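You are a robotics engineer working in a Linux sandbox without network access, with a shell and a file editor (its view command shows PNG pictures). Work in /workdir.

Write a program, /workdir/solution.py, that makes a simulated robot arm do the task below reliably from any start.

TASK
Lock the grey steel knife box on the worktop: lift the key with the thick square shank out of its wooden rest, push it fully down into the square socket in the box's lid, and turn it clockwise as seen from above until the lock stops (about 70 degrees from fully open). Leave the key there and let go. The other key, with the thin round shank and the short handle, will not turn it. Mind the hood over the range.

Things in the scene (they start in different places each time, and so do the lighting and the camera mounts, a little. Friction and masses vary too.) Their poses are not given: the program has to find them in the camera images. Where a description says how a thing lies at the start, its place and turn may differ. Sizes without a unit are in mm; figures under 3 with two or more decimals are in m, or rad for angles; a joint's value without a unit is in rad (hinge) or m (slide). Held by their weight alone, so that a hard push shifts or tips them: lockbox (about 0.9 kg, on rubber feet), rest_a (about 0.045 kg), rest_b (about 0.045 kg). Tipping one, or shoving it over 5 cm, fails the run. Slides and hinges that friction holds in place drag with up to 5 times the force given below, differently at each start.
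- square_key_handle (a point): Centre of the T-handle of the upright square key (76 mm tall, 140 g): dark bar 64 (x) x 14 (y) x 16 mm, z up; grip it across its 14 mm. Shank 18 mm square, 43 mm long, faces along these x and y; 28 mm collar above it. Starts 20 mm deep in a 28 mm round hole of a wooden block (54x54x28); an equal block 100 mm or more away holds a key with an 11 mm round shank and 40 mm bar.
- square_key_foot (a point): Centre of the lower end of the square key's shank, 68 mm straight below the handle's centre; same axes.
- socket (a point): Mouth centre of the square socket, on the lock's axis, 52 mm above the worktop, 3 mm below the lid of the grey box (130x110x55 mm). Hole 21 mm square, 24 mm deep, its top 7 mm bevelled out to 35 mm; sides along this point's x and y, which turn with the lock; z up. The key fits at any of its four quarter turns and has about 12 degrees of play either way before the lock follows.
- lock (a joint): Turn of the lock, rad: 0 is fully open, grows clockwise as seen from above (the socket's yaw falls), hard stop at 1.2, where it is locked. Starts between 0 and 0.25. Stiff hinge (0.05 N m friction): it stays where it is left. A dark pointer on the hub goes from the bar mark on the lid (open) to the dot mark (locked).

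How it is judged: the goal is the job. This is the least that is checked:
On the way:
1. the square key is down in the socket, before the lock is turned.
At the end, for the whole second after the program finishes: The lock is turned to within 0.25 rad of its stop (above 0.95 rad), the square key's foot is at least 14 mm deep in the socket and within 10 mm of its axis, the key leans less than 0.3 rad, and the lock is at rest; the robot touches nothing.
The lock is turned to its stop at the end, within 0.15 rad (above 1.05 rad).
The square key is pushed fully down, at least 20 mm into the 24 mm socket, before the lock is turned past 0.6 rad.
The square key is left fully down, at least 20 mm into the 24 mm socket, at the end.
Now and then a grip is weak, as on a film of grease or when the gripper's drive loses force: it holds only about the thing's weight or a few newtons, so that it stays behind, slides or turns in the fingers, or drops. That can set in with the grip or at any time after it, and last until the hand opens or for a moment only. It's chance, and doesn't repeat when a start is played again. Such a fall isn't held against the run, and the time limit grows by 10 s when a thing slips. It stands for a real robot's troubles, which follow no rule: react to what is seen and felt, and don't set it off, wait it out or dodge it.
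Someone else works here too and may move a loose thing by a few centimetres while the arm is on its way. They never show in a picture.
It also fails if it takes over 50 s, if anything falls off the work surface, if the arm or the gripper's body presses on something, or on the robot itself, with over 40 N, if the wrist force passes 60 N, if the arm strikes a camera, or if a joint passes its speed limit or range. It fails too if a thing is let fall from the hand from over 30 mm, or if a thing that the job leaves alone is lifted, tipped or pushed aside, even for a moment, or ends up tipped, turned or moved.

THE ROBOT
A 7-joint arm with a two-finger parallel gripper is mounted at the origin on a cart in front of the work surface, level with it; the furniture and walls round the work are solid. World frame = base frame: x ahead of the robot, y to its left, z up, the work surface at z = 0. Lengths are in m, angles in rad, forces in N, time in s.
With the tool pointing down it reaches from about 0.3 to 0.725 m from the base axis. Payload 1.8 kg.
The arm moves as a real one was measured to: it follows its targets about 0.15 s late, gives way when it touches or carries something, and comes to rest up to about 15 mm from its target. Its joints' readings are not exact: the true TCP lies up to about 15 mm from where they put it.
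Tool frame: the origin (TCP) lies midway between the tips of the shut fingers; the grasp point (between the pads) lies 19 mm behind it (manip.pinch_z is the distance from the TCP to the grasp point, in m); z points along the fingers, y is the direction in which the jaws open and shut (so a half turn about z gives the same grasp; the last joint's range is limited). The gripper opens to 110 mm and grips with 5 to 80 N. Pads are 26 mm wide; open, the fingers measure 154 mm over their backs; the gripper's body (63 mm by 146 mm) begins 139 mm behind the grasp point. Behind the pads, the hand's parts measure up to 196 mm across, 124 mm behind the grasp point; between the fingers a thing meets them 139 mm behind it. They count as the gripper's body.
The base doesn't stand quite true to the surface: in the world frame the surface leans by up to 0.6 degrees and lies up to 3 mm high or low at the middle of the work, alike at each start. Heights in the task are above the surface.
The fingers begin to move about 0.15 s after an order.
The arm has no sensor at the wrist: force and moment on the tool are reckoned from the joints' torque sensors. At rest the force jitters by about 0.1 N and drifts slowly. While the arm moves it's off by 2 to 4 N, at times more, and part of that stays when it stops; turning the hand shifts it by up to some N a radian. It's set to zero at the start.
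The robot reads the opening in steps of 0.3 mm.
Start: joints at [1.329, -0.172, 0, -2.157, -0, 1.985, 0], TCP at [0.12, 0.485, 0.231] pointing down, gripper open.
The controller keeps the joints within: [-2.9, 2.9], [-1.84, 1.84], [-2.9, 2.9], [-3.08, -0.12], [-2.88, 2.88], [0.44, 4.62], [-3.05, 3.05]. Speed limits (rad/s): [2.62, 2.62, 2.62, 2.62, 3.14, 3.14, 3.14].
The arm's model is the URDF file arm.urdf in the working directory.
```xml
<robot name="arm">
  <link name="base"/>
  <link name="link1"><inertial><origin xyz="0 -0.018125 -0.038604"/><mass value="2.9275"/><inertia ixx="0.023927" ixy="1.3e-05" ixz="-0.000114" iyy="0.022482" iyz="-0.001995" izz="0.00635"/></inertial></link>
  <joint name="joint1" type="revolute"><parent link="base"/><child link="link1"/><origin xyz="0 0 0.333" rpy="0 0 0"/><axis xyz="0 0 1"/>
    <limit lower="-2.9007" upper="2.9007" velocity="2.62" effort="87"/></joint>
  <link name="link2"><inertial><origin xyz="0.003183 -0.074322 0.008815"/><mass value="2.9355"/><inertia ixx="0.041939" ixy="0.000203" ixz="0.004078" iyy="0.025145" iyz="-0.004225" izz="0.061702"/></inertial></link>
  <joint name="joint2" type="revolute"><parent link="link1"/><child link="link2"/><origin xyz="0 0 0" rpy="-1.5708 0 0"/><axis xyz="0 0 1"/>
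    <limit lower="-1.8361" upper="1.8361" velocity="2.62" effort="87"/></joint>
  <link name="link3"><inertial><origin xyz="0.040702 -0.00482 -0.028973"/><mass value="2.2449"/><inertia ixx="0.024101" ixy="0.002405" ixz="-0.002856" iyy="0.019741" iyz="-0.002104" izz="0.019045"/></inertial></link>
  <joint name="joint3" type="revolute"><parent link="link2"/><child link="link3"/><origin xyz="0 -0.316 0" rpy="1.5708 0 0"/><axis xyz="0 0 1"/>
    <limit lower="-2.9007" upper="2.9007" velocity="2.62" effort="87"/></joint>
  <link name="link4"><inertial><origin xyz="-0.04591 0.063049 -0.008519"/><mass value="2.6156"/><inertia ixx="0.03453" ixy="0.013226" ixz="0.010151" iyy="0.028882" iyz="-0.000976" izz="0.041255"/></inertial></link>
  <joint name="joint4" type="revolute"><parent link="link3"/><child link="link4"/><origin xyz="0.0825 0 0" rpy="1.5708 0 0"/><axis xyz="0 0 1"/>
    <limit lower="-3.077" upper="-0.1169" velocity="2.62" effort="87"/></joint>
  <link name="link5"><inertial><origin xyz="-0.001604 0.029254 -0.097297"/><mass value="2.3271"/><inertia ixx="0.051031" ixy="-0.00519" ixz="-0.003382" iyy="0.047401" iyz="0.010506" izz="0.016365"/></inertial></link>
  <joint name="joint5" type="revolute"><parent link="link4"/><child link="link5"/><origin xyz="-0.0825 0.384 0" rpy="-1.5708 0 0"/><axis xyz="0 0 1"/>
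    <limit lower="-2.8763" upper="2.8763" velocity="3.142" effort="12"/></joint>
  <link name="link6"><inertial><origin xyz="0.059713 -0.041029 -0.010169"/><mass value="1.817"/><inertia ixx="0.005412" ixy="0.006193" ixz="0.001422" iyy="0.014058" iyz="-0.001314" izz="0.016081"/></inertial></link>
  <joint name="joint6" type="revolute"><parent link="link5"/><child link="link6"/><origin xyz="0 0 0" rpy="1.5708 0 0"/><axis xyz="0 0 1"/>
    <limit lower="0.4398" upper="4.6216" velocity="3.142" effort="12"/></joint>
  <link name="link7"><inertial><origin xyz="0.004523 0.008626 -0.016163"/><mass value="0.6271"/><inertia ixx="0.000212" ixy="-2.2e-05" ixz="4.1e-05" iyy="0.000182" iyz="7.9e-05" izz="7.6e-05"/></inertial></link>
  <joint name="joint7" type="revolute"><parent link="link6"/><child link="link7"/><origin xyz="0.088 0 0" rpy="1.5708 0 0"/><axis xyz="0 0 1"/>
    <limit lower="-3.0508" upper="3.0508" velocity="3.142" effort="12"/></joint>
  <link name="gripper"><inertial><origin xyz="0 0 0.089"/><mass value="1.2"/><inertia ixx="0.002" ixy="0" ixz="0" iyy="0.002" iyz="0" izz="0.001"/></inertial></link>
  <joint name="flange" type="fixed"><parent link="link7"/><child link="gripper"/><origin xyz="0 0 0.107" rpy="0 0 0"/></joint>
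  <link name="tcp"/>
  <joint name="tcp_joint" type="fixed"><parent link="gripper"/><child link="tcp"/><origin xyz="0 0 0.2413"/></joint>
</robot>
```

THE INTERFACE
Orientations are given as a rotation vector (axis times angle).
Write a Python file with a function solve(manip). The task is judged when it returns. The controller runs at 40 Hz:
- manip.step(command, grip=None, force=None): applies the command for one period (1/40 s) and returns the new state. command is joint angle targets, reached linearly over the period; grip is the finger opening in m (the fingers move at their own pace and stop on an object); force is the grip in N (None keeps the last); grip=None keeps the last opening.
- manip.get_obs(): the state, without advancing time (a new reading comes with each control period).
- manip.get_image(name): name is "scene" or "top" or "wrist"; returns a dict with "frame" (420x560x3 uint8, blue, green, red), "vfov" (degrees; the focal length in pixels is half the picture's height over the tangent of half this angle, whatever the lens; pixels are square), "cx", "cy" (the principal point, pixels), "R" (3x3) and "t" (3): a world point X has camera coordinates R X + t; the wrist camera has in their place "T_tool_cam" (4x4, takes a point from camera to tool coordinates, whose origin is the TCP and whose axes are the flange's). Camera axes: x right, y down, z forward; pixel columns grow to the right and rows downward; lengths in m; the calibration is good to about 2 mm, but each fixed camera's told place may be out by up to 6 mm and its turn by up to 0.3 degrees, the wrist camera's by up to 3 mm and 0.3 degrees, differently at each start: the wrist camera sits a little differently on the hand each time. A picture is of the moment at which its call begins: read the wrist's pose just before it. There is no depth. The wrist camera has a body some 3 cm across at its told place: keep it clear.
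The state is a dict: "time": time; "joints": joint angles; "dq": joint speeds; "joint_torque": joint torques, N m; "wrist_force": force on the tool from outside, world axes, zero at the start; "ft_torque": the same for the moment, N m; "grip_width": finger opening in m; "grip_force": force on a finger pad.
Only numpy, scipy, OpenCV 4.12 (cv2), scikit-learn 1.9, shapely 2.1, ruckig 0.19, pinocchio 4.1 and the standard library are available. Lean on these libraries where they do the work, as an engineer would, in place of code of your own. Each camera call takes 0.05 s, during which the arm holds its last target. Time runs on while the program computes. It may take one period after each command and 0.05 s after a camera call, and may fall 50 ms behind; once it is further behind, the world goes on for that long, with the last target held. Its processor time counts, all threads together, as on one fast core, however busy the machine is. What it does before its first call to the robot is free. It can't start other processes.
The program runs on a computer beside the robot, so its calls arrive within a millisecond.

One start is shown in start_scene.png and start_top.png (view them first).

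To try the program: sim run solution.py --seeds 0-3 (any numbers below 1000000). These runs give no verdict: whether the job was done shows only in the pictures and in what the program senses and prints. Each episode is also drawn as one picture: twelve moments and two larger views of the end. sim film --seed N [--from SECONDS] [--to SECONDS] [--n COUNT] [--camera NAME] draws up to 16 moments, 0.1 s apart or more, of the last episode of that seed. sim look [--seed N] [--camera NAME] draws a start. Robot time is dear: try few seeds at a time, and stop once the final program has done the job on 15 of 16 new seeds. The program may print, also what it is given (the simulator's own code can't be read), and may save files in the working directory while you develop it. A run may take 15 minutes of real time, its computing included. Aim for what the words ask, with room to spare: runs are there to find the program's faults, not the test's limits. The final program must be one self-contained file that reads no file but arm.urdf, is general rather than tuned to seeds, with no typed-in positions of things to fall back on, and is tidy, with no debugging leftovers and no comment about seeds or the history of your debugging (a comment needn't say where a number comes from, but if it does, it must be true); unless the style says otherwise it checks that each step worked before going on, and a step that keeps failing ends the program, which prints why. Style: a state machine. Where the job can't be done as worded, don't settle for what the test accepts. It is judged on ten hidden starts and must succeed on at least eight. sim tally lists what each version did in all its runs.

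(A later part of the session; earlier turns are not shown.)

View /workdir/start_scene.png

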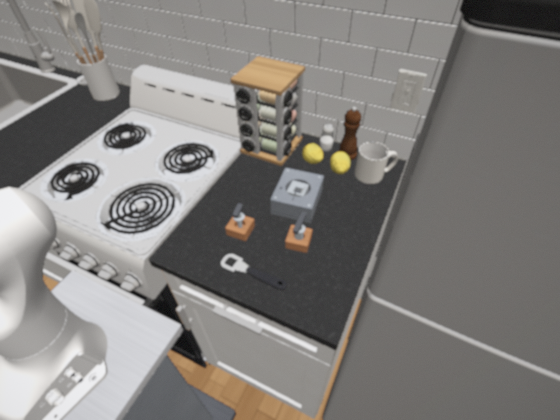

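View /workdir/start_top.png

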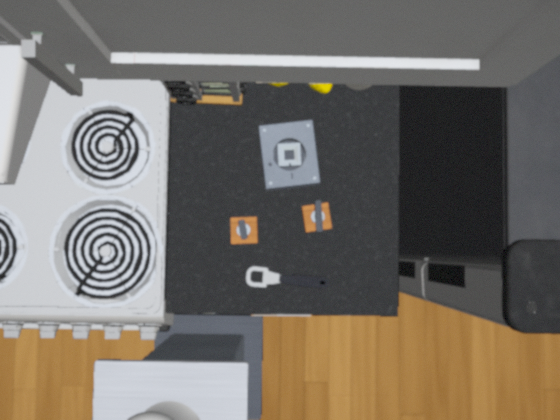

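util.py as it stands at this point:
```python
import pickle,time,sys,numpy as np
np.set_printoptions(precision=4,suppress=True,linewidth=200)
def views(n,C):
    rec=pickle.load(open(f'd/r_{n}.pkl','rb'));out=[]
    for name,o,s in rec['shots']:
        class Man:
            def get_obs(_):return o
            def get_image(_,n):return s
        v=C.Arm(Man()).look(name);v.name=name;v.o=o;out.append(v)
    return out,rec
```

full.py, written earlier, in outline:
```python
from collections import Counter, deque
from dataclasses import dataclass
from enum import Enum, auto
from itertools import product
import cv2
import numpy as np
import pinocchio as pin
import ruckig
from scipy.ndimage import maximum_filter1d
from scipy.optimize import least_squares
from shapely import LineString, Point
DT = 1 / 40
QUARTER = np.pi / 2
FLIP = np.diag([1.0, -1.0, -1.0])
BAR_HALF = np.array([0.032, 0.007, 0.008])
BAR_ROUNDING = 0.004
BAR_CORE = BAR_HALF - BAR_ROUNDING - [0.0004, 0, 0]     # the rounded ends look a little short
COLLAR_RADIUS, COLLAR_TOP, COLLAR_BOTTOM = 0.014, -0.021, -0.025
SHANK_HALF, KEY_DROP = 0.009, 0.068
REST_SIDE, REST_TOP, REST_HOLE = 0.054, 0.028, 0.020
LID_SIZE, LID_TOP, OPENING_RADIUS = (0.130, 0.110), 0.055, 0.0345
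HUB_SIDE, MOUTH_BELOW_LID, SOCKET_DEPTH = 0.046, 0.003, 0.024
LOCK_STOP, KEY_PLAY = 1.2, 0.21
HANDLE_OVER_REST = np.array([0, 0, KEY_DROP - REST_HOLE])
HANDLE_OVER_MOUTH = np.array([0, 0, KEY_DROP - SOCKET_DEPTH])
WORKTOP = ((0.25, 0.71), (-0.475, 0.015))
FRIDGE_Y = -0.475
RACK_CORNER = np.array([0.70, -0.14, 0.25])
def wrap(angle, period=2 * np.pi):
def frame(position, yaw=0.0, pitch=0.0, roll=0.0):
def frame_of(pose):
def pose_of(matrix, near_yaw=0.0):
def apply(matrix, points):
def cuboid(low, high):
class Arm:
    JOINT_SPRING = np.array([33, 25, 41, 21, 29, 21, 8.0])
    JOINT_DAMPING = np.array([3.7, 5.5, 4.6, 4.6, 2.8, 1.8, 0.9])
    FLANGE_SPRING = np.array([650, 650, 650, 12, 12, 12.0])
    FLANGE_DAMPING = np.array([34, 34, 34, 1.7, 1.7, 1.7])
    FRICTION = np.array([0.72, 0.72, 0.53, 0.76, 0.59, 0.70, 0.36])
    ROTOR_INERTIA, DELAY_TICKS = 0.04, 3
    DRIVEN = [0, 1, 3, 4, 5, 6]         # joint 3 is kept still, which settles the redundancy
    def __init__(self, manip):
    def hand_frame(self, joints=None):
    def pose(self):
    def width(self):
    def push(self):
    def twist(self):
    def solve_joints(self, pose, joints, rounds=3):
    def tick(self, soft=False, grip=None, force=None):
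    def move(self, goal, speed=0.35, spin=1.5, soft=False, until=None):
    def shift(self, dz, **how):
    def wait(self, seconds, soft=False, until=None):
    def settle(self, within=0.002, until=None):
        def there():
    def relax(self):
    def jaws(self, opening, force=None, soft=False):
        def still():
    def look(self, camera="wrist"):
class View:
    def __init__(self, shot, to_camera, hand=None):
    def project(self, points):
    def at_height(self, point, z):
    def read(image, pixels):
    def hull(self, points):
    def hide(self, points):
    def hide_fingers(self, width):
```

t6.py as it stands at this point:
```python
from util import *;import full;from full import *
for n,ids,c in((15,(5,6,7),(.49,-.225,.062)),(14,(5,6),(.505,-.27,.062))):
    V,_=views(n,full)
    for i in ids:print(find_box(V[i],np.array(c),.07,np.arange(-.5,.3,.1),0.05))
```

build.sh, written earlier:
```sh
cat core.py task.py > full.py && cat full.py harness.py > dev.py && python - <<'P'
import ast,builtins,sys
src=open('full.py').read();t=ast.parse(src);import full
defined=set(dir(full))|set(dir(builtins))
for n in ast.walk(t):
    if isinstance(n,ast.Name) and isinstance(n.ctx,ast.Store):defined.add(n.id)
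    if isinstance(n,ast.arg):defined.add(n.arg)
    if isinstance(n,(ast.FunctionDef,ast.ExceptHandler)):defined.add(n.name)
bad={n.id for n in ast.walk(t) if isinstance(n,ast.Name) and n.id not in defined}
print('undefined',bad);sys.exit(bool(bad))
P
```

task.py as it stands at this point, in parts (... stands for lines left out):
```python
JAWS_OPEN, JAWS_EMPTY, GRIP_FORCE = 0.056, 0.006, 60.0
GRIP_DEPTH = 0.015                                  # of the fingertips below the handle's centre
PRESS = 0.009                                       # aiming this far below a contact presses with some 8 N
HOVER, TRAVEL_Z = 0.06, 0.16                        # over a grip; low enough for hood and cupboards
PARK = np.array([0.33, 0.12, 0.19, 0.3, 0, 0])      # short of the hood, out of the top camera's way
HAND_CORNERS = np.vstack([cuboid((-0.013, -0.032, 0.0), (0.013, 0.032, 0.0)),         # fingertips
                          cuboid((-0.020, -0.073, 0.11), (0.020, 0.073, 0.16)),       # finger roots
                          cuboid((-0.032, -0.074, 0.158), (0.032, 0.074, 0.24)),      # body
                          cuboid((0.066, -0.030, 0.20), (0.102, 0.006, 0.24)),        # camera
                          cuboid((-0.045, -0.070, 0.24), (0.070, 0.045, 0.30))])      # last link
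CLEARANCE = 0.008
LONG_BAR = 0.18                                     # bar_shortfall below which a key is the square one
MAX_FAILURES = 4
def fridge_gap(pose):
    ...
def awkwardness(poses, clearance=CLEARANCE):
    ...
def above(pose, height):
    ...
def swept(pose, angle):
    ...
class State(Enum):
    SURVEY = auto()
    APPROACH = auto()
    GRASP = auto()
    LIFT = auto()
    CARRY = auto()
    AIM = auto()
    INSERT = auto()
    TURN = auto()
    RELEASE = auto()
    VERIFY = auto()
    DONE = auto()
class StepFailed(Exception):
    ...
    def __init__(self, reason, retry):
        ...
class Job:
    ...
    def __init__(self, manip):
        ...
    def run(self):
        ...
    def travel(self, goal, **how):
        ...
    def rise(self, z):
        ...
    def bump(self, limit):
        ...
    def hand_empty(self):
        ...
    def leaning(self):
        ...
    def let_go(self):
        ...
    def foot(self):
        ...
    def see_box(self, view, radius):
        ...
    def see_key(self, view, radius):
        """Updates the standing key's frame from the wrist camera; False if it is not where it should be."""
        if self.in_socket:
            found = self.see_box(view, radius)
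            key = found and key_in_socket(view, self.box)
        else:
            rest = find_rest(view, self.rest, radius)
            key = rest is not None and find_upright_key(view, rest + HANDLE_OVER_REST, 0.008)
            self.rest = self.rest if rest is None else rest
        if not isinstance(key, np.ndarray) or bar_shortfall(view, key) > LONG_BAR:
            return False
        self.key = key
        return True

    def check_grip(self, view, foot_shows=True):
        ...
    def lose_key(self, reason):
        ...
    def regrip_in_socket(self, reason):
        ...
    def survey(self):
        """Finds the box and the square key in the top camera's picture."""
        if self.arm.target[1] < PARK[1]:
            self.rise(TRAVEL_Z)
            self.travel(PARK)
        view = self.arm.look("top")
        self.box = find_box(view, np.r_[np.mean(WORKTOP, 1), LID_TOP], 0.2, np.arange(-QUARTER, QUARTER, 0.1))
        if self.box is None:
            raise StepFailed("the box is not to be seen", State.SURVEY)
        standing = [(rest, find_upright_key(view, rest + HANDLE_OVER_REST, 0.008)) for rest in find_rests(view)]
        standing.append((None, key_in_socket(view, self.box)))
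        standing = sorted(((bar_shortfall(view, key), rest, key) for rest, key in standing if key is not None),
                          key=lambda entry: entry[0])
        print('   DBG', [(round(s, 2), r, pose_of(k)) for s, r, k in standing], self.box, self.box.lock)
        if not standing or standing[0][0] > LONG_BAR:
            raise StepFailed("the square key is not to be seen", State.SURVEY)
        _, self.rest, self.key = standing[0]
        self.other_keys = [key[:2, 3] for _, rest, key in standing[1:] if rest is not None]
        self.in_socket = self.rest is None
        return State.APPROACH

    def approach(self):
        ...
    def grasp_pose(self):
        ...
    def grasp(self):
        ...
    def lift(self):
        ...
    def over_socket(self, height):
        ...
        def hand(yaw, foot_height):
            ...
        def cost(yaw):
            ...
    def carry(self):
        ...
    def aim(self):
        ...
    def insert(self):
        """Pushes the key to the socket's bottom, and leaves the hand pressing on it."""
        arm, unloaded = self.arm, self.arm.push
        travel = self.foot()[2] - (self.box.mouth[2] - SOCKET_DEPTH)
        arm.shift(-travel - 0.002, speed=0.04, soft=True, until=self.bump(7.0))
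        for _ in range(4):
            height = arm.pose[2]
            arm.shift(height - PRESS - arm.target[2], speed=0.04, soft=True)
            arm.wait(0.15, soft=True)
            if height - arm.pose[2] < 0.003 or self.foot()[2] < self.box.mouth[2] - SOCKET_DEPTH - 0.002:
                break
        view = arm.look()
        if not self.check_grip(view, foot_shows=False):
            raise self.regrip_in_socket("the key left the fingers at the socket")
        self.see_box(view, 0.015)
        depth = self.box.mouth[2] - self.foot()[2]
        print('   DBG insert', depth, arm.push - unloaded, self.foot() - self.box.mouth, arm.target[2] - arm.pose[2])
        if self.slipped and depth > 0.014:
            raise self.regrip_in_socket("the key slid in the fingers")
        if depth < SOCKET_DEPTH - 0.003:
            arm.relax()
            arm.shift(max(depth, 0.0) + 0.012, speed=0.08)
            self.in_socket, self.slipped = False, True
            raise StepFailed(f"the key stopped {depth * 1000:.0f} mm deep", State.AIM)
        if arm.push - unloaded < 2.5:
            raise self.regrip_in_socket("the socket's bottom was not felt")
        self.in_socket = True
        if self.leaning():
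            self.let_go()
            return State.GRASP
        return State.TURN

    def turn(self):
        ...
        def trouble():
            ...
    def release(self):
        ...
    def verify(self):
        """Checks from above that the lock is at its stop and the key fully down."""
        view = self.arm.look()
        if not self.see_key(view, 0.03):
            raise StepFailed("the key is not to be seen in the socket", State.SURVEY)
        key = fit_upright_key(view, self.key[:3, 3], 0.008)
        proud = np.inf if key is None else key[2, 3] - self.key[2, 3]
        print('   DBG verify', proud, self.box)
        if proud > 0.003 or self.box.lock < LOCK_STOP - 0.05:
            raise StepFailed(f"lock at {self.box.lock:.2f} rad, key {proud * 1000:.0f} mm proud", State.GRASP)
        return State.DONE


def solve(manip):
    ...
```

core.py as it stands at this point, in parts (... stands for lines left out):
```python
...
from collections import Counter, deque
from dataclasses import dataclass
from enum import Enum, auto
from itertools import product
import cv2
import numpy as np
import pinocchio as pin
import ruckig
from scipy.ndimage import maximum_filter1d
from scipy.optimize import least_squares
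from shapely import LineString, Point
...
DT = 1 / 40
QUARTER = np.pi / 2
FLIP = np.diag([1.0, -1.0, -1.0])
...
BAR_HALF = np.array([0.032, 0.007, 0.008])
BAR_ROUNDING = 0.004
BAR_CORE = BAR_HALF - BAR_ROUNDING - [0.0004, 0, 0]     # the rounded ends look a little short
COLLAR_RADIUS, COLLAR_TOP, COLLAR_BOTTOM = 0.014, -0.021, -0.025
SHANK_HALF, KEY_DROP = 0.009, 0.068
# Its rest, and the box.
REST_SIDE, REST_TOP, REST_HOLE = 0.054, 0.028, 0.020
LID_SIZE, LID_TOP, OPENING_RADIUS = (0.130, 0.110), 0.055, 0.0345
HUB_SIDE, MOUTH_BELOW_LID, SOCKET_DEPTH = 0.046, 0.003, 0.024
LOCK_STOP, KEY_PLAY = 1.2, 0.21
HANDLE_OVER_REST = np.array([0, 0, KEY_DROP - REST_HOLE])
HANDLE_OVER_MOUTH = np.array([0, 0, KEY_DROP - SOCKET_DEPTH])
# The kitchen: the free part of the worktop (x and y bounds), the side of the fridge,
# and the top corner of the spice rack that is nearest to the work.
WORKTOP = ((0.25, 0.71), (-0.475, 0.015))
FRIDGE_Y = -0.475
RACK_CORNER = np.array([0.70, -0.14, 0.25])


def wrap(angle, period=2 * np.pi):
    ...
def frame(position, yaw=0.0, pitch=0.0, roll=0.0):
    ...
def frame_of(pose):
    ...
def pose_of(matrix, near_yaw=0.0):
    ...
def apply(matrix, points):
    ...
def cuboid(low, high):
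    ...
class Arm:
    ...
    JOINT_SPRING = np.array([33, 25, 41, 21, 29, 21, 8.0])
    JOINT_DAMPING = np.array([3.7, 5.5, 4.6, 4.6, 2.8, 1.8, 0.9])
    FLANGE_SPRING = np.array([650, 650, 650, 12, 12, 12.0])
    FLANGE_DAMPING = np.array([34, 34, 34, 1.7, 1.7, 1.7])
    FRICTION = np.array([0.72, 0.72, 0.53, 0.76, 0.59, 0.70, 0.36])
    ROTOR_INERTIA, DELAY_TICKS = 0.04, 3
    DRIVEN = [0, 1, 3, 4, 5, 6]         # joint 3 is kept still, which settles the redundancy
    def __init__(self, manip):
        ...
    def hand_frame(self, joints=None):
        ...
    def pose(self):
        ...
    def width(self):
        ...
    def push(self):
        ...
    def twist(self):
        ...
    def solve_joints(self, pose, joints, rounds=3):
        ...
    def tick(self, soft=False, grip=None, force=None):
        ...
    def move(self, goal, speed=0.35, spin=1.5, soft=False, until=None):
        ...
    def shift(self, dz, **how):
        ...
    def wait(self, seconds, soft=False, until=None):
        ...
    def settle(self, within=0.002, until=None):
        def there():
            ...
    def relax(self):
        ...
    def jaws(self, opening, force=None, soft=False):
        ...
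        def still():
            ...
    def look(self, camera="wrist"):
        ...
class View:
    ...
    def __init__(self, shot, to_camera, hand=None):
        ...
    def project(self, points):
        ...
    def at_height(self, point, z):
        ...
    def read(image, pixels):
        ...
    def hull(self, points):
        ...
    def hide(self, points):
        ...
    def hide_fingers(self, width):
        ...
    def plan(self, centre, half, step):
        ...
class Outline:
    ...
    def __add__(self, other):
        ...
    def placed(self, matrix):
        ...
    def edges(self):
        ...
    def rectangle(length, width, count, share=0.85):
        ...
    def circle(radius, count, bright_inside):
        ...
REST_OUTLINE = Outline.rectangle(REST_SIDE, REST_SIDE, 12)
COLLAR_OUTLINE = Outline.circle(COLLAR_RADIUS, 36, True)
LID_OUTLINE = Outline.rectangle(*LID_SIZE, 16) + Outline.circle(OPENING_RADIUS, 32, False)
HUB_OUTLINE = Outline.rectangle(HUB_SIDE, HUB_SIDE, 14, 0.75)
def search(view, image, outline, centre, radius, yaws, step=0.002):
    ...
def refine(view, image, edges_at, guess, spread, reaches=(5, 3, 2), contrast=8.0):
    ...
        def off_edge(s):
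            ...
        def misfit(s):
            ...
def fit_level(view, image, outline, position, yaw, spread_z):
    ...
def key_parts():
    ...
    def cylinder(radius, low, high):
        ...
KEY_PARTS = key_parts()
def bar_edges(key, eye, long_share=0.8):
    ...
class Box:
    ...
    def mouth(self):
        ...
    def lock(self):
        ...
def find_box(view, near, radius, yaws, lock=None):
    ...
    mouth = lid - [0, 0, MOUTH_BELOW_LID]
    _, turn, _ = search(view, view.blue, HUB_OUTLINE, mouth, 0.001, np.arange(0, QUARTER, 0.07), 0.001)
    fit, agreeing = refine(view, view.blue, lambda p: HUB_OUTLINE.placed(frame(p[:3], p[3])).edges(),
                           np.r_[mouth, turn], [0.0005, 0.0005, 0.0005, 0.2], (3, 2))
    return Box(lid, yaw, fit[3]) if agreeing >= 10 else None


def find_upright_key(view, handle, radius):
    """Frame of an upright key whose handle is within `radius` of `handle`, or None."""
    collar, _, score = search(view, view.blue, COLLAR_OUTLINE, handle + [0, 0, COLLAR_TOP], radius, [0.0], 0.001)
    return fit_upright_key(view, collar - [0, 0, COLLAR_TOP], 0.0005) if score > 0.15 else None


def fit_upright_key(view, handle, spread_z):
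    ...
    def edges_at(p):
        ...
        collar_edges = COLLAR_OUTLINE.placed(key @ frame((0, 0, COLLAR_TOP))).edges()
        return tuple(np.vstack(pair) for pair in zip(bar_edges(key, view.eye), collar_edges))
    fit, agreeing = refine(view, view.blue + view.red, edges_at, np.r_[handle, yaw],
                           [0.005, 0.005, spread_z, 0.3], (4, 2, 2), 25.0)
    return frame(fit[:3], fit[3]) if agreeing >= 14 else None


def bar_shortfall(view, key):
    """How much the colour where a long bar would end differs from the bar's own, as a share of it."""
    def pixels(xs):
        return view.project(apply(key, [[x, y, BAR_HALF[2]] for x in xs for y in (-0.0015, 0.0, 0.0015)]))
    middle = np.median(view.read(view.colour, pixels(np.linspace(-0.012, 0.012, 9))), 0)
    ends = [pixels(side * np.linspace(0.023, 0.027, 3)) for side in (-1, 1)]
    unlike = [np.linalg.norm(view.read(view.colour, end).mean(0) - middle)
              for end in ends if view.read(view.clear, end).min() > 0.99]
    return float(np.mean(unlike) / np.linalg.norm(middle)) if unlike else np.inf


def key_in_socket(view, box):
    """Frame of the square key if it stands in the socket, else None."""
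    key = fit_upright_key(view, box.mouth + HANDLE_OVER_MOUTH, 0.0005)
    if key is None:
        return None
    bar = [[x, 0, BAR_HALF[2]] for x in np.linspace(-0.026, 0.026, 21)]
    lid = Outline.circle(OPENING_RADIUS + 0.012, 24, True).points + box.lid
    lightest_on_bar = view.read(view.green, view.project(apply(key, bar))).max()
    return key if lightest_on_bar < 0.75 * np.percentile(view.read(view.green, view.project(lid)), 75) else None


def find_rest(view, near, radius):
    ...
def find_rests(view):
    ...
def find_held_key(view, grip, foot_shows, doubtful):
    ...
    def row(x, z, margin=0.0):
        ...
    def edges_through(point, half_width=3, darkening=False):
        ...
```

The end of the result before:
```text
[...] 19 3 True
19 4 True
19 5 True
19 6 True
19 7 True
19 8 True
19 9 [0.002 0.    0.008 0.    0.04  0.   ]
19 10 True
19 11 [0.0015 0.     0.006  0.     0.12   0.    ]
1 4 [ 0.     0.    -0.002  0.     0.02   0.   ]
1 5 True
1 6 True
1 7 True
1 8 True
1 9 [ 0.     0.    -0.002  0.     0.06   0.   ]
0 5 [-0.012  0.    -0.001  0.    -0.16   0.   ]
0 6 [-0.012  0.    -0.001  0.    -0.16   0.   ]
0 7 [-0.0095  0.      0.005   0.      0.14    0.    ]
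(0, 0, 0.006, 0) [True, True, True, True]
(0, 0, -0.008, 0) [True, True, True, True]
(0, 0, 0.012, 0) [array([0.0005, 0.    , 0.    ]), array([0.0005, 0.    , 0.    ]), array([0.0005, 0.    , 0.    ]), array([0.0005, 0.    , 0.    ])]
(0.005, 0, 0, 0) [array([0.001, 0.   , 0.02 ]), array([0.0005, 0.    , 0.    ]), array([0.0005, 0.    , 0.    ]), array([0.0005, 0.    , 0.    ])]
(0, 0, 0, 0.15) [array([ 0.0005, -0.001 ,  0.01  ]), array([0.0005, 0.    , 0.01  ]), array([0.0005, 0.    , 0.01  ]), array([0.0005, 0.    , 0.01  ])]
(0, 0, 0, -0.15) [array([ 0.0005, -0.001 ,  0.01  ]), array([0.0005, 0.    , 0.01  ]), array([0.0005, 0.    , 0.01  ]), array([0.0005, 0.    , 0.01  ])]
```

```bash
cd /workdir; python - <<'E'
s=open('task.py').read()
a=s.index("        if self.slipped and depth > 0.014");b=s.index("        if arm.push - unloaded < 2.5")
s=s[:a]+'''        if depth < SOCKET_DEPTH / 2:
            arm.relax()
            arm.shift(max(depth, 0.0) + 0.02, speed=0.08)
            self.in_socket, self.slipped = False, True
            raise StepFailed(f"the key stopped {depth * 1000:.0f} mm deep", State.AIM)
        if self.slipped or depth < SOCKET_DEPTH - 0.003:
            raise self.regrip_in_socket("the key has slid in the fingers or is not fully down")
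'''+s[b:]
open('task.py','w').write(s)
E
cat > inj.sh <<'E'
sed "s/^FAULT = \[\]/FAULT = [$2]/" dev.py > dev_$1.py; sim run dev_$1.py --seeds $1 > o_$1.txt; grep -E "^seed.*(ran|stopped)|peaks|failed|Giving|Locked|record|Error|insert|moved|inject|drawn" o_$1.txt | cut -c1-260
E
bash build.sh && { bash inj.sh 11 "('lift',0,.017,.7)"; bash inj.sh 15 "('turn',.6,.021,9)"; bash inj.sh 16 "('carry',1.0,.018,.4)"; bash inj.sh 17 "('insert',0.0,.018,.5)"; }
```

```text
undefined set()
seed 11: ran (17.01 s, 1.21 s of it while the program computed)
  peaks (forces smoothed over 0.04 s; joint_speed as a share of its limit): {'wrist_N': 8.54, 'joint_speed': 0.54}
    inject plan ('lift', 0, 0.017, 0.7)
       DBG grip moved [ 0.004  0.    -0.009  0.    -0.08   0.   ] 0.016988 0.0
      7.3 s  LIFT failed: the key slid in the fingers
      7.3 s  GRASP failed: the square key is not where it was
     10.0 s  SURVEY failed: the square key is not to be seen
     10.2 s  SURVEY failed: the square key is not to be seen
     12.7 s  GRASP failed: the square key is not where it was
     15.2 s  SURVEY failed: the square key is not to be seen
     15.4 s  SURVEY failed: the square key is not to be seen
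    Giving up: SURVEY keeps failing (the square key is not to be seen).
    record 28
seed 11 drawn, picture: /workdir/pics/film_31_11.png
seed 15: ran (21.43 s, 0.28 s of it while the program computed)
  peaks (forces smoothed over 0.04 s; joint_speed as a share of its limit): {'wrist_N': 14.0, 'joint_speed': 0.54}
    inject plan ('turn', 0.6, 0.021, 9)
       DBG insert 0.023899430430058446 10.28903699919341 [ 0.0011 -0.0018 -0.0239] -0.009015099951970695
     12.8 s  TURN failed: the lock stayed at 0.46 rad
       DBG insert 0.024785852513868487 7.808444105138753 [ 0.0006 -0.0003 -0.0248] -0.00879891654274495
    Locked: the lock stands at 1.20 rad with the key fully down.
    record 29
seed 15 drawn, picture: /workdir/pics/film_32_15.png
seed 16: ran (12.57 s, 0.9 s of it while the program computed)
  peaks (forces smoothed over 0.04 s; joint_speed as a share of its limit): {'wrist_N': 3.56, 'joint_speed': 0.54}; upsets: ['lockbox was moved 20 mm at 3.5 s']
    inject plan ('carry', 1.0, 0.018, 0.4)
      8.1 s  CARRY failed: the key fell on the way
     10.4 s  SURVEY failed: the square key is not to be seen
     10.6 s  SURVEY failed: the square key is not to be seen
     10.8 s  SURVEY failed: the square key is not to be seen
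     11.0 s  SURVEY failed: the square key is not to be seen
    Giving up: SURVEY keeps failing (the square key is not to be seen).
    record 30
seed 16 drawn, picture: /workdir/pics/film_33_16.png
seed 17: ran (18.17 s, 0.25 s of it while the program computed)
  peaks (forces smoothed over 0.04 s; joint_speed as a share of its limit): {'wrist_N': 13.74, 'joint_speed': 0.54}
    inject plan ('insert', 0.0, 0.018, 0.5)
       DBG grip moved [ 0.001  0.    -0.014  0.     0.     0.   ] 0.010686 59.949846947420156
       DBG insert 0.02208834567124926 12.132268477638291 [ 0.0018 -0.0019 -0.0221] -0.009109585176296661
     11.4 s  INSERT failed: the key has slid in the fingers or is not fully down
       DBG insert 0.023886981453267578 8.432529501693788 [ 0.0017  0.0013 -0.0239] -0.008806104712492158
    Locked: the lock stands at 1.19 rad with the key fully down.
    record 31
seed 17 drawn, picture: /workdir/pics/film_34_17.png
```

```bash
cd /workdir; cat > t6.py <<'E'
from util import *;import full;from full import *
V,_=views(28,full);W,_=views(30,full);print([v.name for v in V])
I=[v.colour.astype(np.uint8) for v in V[3:7]+V[-3:-2]+W[-1:]]
cv2.imwrite('m.png',np.vstack([np.hstack(I[:3]),np.hstack(I[3:])]))
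E
python t6.py; cut -c1-400 o_11.txt
```

View /workdir/m.png

View /workdir/pics/film_33_16.png

```text
['top', 'wrist', 'wrist', 'wrist', 'wrist', 'top', 'top', 'top', 'wrist', 'top', 'top']
seed 11: ran (17.01 s, 1.21 s of it while the program computed)
  peaks (forces smoothed over 0.04 s; joint_speed as a share of its limit): {'wrist_N': 8.54, 'joint_speed': 0.54}
  printed:
       DBG [(0.01, array([ 0.4969, -0.3809,  0.0282]), array([ 0.4986, -0.3822,  0.0762, -0.3768,  0.    ,  0.    ])), (0.43, array([ 0.3931, -0.1094,  0.0283]), array([ 0.3932, -0.1096,  0.0763,  0.5729, -0.    ,  0.    ]))] Box(lid=array([ 0.553 , -0.1877,  0.0555]), yaw=np.float64(-0.28234389452179887), socket_yaw=np.float64(1.2469792907191137)) 0.04147314155398385
      0.0 s  SURVEY done
    inject plan ('lift', 0, 0.017, 0.7)
      3.8 s  APPROACH done
       DBG grasp [0.004  0.0068 0.055  0.0079 0.0033 0.0036] [ 0.5047 -0.3924  0.083  -0.3704  0.      0.    ] [-0.0704  0.    ]
       DBG grasp [0.001  0.0025 0.0017 0.0035 0.0005 0.0008] [ 0.5052 -0.391   0.0817 -0.3689  0.      0.    ] [-0.0689  0.    ]
      5.8 s  GRASP done
       DBG grip moved [ 0.004  0.    -0.009  0.    -0.08   0.   ] 0.016988 0.0
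      7.3 s  LIFT failed: the key slid in the fingers
      7.3 s  GRASP failed: the square key is not where it was
       DBG [(0.44, array([ 0.3928, -0.1092,  0.0282]), array([ 0.393 , -0.1093,  0.0763,  0.6095, -0.    ,  0.    ]))] Box(lid=array([ 0.553 , -0.1879,  0.0555]), yaw=np.float64(-0.28040079532498835), socket_yaw=np.float64(1.2380092090976837)) 0.052386322372224625
     10.0 s  SURVEY failed: the square key is not to be seen
       DBG [(0.27, array([ 0.4984, -0.3832,  0.0281]), array([ 0.4983, -0.3713,  0.0761,  0.4135, -0.    ,  0.    ])), (0.44, array([ 0.3928, -0.1094,  0.0283]), array([ 0.393 , -0.1094,  0.0763,  0.5969, -0.    ,  0.    ]))] Box(lid=array([ 0.5531, -0.1877,  0.0555]), yaw=np.float64(-0.28198370693987773), socket_yaw=np.float64(1.2375276594780737)) 0.051284960376944855
     10.2 s  SURVEY failed: the square key is not to be seen
       DBG [(0.09, array([ 0.4982, -0.3831,  0.0281]), array([ 0.4937, -0.3685,  0.0761,  0.0758, -0.    ,  0.    ])), (0.43, array([ 0.3927, -0.1096,  0.0282]), array([ 0.3933, -0.1093,  0.0762,  0.5821, -0.    ,  0.    ]))] Box(lid=array([ 0.5532, -0.1878,  0.0556]), yaw=np.float64(-0.28385318463078496), socket_yaw=np.float64(1.2383339012676295)) 0.04860924089648211
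     10.4 s  SURVEY done
     12.7 s  APPROACH done
     12.7 s  GRASP failed: the square key is not where it was
       DBG [(0.27, array([ 0.4981, -0.3834,  0.0281]), array([ 0.4977, -0.372 ,  0.0761,  0.4649, -0.    ,  0.    ])), (0.43, array([ 0.3928, -0.1095,  0.0283]), array([ 0.3933, -0.1093,  0.0763,  0.5555, -0.    ,  0.    ]))] Box(lid=array([ 0.5532, -0.1878,  0.0555]), yaw=np.float64(-0.2836892293752557), socket_yaw=np.float64(1.252614334406149)) 0.03449276301349158
     15.2 s  SURVEY failed: the square key is not to be seen
       DBG [(0.32, array([ 0.4984, -0.3834,  0.0281]), array([ 0.4974, -0.3718,  0.0761,  0.5495, -0.    ,  0.    ])), (0.44, array([ 0.3929, -0.1093,  0.0282]), array([ 0.3932, -0.1092,  0.0762,  0.6191, -0.    ,  0.    ]))] Box(lid=array([ 0.553 , -0.1878,  0.0556]), yaw=np.float64(-0.2851283955400999), socket_yaw=np.float64(1.240452244288214)) 0.045215686966582846
     15.4 s  SURVEY failed: the square key is not to be seen
    Giving up: SURVEY keeps failing (the square key is not to be seen).
    record 28
seed 11 drawn, picture: /workdir/pics/film_31_11.png
1 run
```

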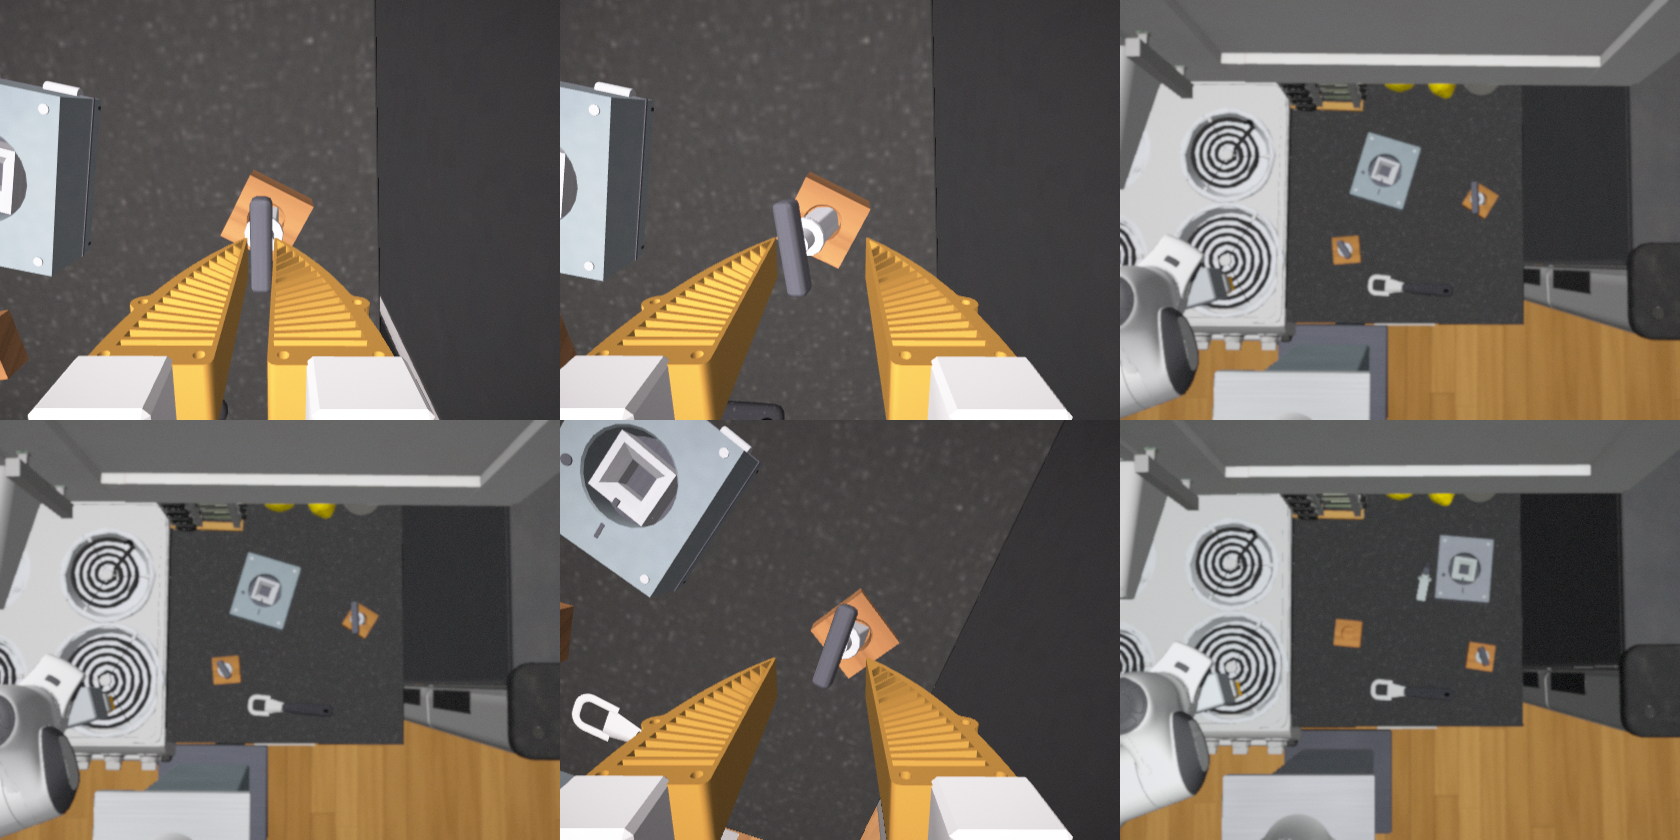

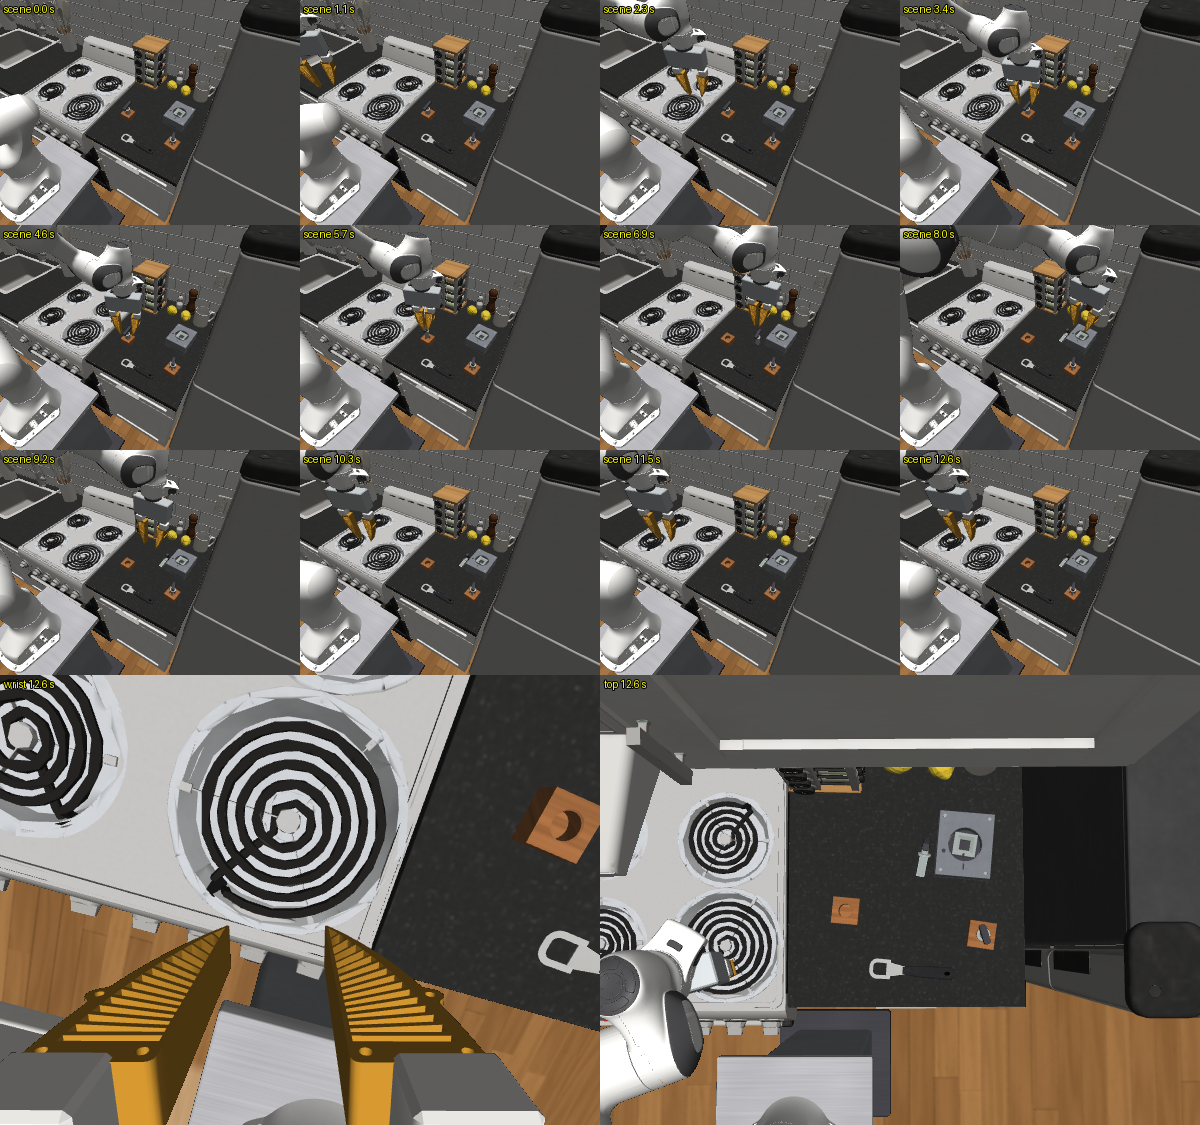

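```bash
cd /workdir; python - <<'E'
s=open('core.py').read()
a=s.index("def find_upright_key");b=s.index("def bar_shortfall")
s=s[:a]+'''def standing_key(foot, tilt, yaw):
    """Frame of a key whose foot is at `foot` and whose axis leans by the rotation vector (*tilt, 0)."""
    lean = np.eye(4)
    lean[:3, :3], lean[:3, 3] = pin.exp3(np.r_[tilt, 0.0]), foot
    return lean @ frame((0, 0, KEY_DROP), yaw)


def fit_standing_key(view, foot, tilt, spread_z, spread_tilt):
    """Frame of a key that stands at `foot`, leaning by about `tilt`, by its bar and collar; or None."""
    strip = np.array([[x, y, 0.007] for x in np.linspace(-0.028, 0.028, 21) for y in (-0.003, 0.0, 0.003)])
    yaws = np.arange(-QUARTER, QUARTER, 0.04)
    strips = np.array([apply(standing_key(foot, tilt, yaw), strip) for yaw in yaws])
    colours = view.read(view.colour, view.project(strips))
    unlike = np.linalg.norm(colours - colours[0, len(strip) // 2], axis=2)
    yaw = yaws[np.argmin(np.minimum(unlike, 80).mean(1))]

    def edges_at(p):
        key = standing_key(p[:3], p[3:5], p[5])
        collar_edges = COLLAR_OUTLINE.placed(key @ frame((0, 0, COLLAR_TOP))).edges()
        return tuple(np.vstack(pair) for pair in zip(bar_edges(key, view.eye), collar_edges))
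    fit, agreeing = refine(view, view.blue + view.red, edges_at, np.r_[foot, tilt, yaw],
                           [0.001, 0.001, spread_z, spread_tilt, spread_tilt, 0.3], (4, 2, 2), 25.0)
    return standing_key(fit[:3], fit[3:5], fit[5]) if agreeing >= 14 else None


def key_in_rest(view, rest):
    """Frame of the key in this rest, or None. One that has been let go of may lean in its hole."""
    foot, stem = rest - [0, 0, REST_HOLE], KEY_DROP + COLLAR_TOP
    collar, _, score = search(view, view.blue, COLLAR_OUTLINE, foot + [0, 0, stem], 0.016, [0.0], 0.001)
    if score < 0.12:
        return None
    offset = (collar - foot)[:2]
    leans = np.linalg.norm(offset) > 0.005
    if not leans:
        return fit_standing_key(view, foot + np.r_[offset, 0], np.zeros(2), 0.0005, 0.01)
    tilt = np.array([-offset[1], offset[0]]) / (stem - REST_HOLE / 2)
    foot = foot + np.r_[-offset * REST_HOLE / 2 / (stem - REST_HOLE / 2), SHANK_HALF * np.linalg.norm(tilt)]
    return fit_standing_key(view, foot, tilt, 0.001, 0.05)


'''+s[b:]
s=s.replace('''def key_in_socket(view, box):''','''def key_in_socket(view, box, spread_z=0.0005):''').replace("fit_upright_key(view, box.mouth + HANDLE_OVER_MOUTH, 0.0005)","fit_standing_key(view, box.mouth - [0, 0, SOCKET_DEPTH], np.zeros(2), spread_z, 0.03)")
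s=s.replace("HANDLE_OVER_REST = np.array([0, 0, KEY_DROP - REST_HOLE])\nHANDLE_OVER_MOUTH = np.array([0, 0, KEY_DROP - SOCKET_DEPTH])\n","")
open('core.py','w').write(s)
s=open('task.py').read()
s=s.replace("find_upright_key(view, rest + HANDLE_OVER_REST, 0.008)","key_in_rest(view, rest)")
s=s.replace('''        key = fit_upright_key(view, self.key[:3, 3], 0.008)
        proud = np.inf if key is None else key[2, 3] - self.key[2, 3]''','''        key = key_in_socket(view, self.box, spread_z=0.008)
        proud = np.inf if key is None else key[2, 3] - KEY_DROP + SOCKET_DEPTH - self.box.mouth[2]''')
open('task.py','w').write(s)
E
cat > t6.py <<'E'
from util import *;import full;from full import *
def draw(v,k,c,z=4):
    u,w=v.project(c).round().astype(int);im=cv2.resize(v.colour[w-60:w+60,u-60:u+60].astype(np.uint8),None,fx=z,fy=z,interpolation=cv2.INTER_CUBIC)
    if k is not None:
        for P in KEY_PARTS:cv2.polylines(im,[cv2.convexHull(((v.project(apply(k,P))-[u-60,w-60]+.5)*z).astype(np.int32))],True,(0,255,0),1)
    return im
if __name__=='__main__':
  V,_=views(28,full);I=[]
  for i in(1,2,3,4,5,6,8,9):
    v=V[i];r=find_rest(v,np.array([.5,-.385,.03]),.03);k=key_in_rest(v,r);print(i,r,k is not None and (pose_of(k),round(bar_shortfall(v,k),2)));I.append(draw(v,k,r))
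  cv2.imwrite('m.png',np.vstack([np.hstack(I[:4]),np.hstack(I[4:])]))
  for n in range(2,32):
    V,_=views(n,full);v=V[0];K=[key_in_rest(v,r) for r in find_rests(v)];print(n,[k is not None and (round(bar_shortfall(v,k),2),np.abs(pose_of(k)[4:]).max().round(2)) for k in K],key_in_socket(v,find_box(v,np.r_[np.mean(WORKTOP, 1), LID_TOP], 0.2, np.arange(-.5,.5,.1))) is not None)
E
bash build.sh && python t6.py
```

View /workdir/m.png

```text
undefined set()
1 [ 0.5046 -0.3936  0.0352] (array([ 0.5047, -0.3924,  0.083 , -0.3705, -0.0024, -0.003 ]), 0.01)
2 [ 0.5051 -0.3921  0.0338] (array([ 0.5051, -0.391 ,  0.0816, -0.3686, -0.0004, -0.0017]), 0.01)
3 [ 0.5085 -0.3957  0.035 ] False
4 [ 0.5045 -0.3931  0.0347] (array([ 0.5038, -0.3756,  0.0823,  0.0515, -0.0012, -0.2973]), 0.0)
5 [ 0.4981 -0.3831  0.0301] (array([ 0.4979, -0.3664,  0.0779,  0.0315,  0.0062, -0.2895]), 0.01)
6 [ 0.498  -0.383   0.0301] (array([ 0.4975, -0.3663,  0.0779,  0.0266,  0.0014, -0.2899]), 0.02)
8 [ 0.5071 -0.3921  0.0356] (array([ 0.5041, -0.3775,  0.0843,  0.0561, -0.0347, -0.2615]), 0.0)
9 [ 0.4981 -0.3827  0.0301] (array([ 0.4975, -0.3663,  0.078 ,  0.0322,  0.0013, -0.2862]), 0.01)
2 [(0.44, np.float64(0.0)), (0.01, np.float64(0.0))] False
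3 [(0.49, np.float64(0.0)), (0.02, np.float64(0.0))] False
4 [(0.36, np.float64(0.0)), (0.02, np.float64(0.0))] False
5 [(0.02, np.float64(0.0)), (0.48, np.float64(0.01))] False
6 [(0.39, np.float64(0.0)), (0.01, np.float64(0.0))] False
7 [(0.54, np.float64(0.01)), (0.02, np.float64(0.0))] False
8 [(0.39, np.float64(0.0)), (0.01, np.float64(0.0))] False
9 [(0.36, np.float64(0.0)), (0.01, np.float64(0.01))] False
10 [(0.4, np.float64(0.0)), (0.01, np.float64(0.0))] False
11 [(0.42, np.float64(0.0)), (0.01, np.float64(0.0))] False
12 [(0.43, np.float64(0.0)), (0.01, np.float64(0.0))] False
13 [(0.4, np.float64(0.0)), (0.01, np.float64(0.0))] False
14 [(0.39, np.float64(0.0)), (0.01, np.float64(0.0))] False
15 [(0.36, np.float64(0.0)), (0.01, np.float64(0.01))] False
16 [(0.54, np.float64(0.01)), (0.02, np.float64(0.0))] False
17 [(0.39, np.float64(0.0)), (0.01, np.float64(0.0))] False
18 [(0.36, np.float64(0.0)), (0.01, np.float64(0.01))] False
19 [(0.39, np.float64(0.0)), (0.01, np.float64(0.0))] False
20 [(0.4, np.float64(0.0)), (0.01, np.float64(0.0))] False
21 [(0.42, np.float64(0.0)), (0.01, np.float64(0.0))] False
22 [(0.39, np.float64(0.0)), (0.01, np.float64(0.0))] False
23 [(0.43, np.float64(0.0)), (0.01, np.float64(0.0))] False
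24 [(0.4, np.float64(0.0)), (0.01, np.float64(0.0))] False
25 [(0.39, np.float64(0.0)), (0.01, np.float64(0.0))] False
26 [(0.34, np.float64(0.0)), (0.02, np.float64(0.0))] False
27 [(0.36, np.float64(0.0)), (0.02, np.float64(0.0))] False
28 [(0.43, np.float64(0.0)), (0.01, np.float64(0.0))] False
29 [(0.36, np.float64(0.0)), (0.02, np.float64(0.0))] False
30 [(0.56, np.float64(0.0)), (0.02, np.float64(0.0))] False
31 [(0.36, np.float64(0.0)), (0.02, np.float64(0.0))] False
```

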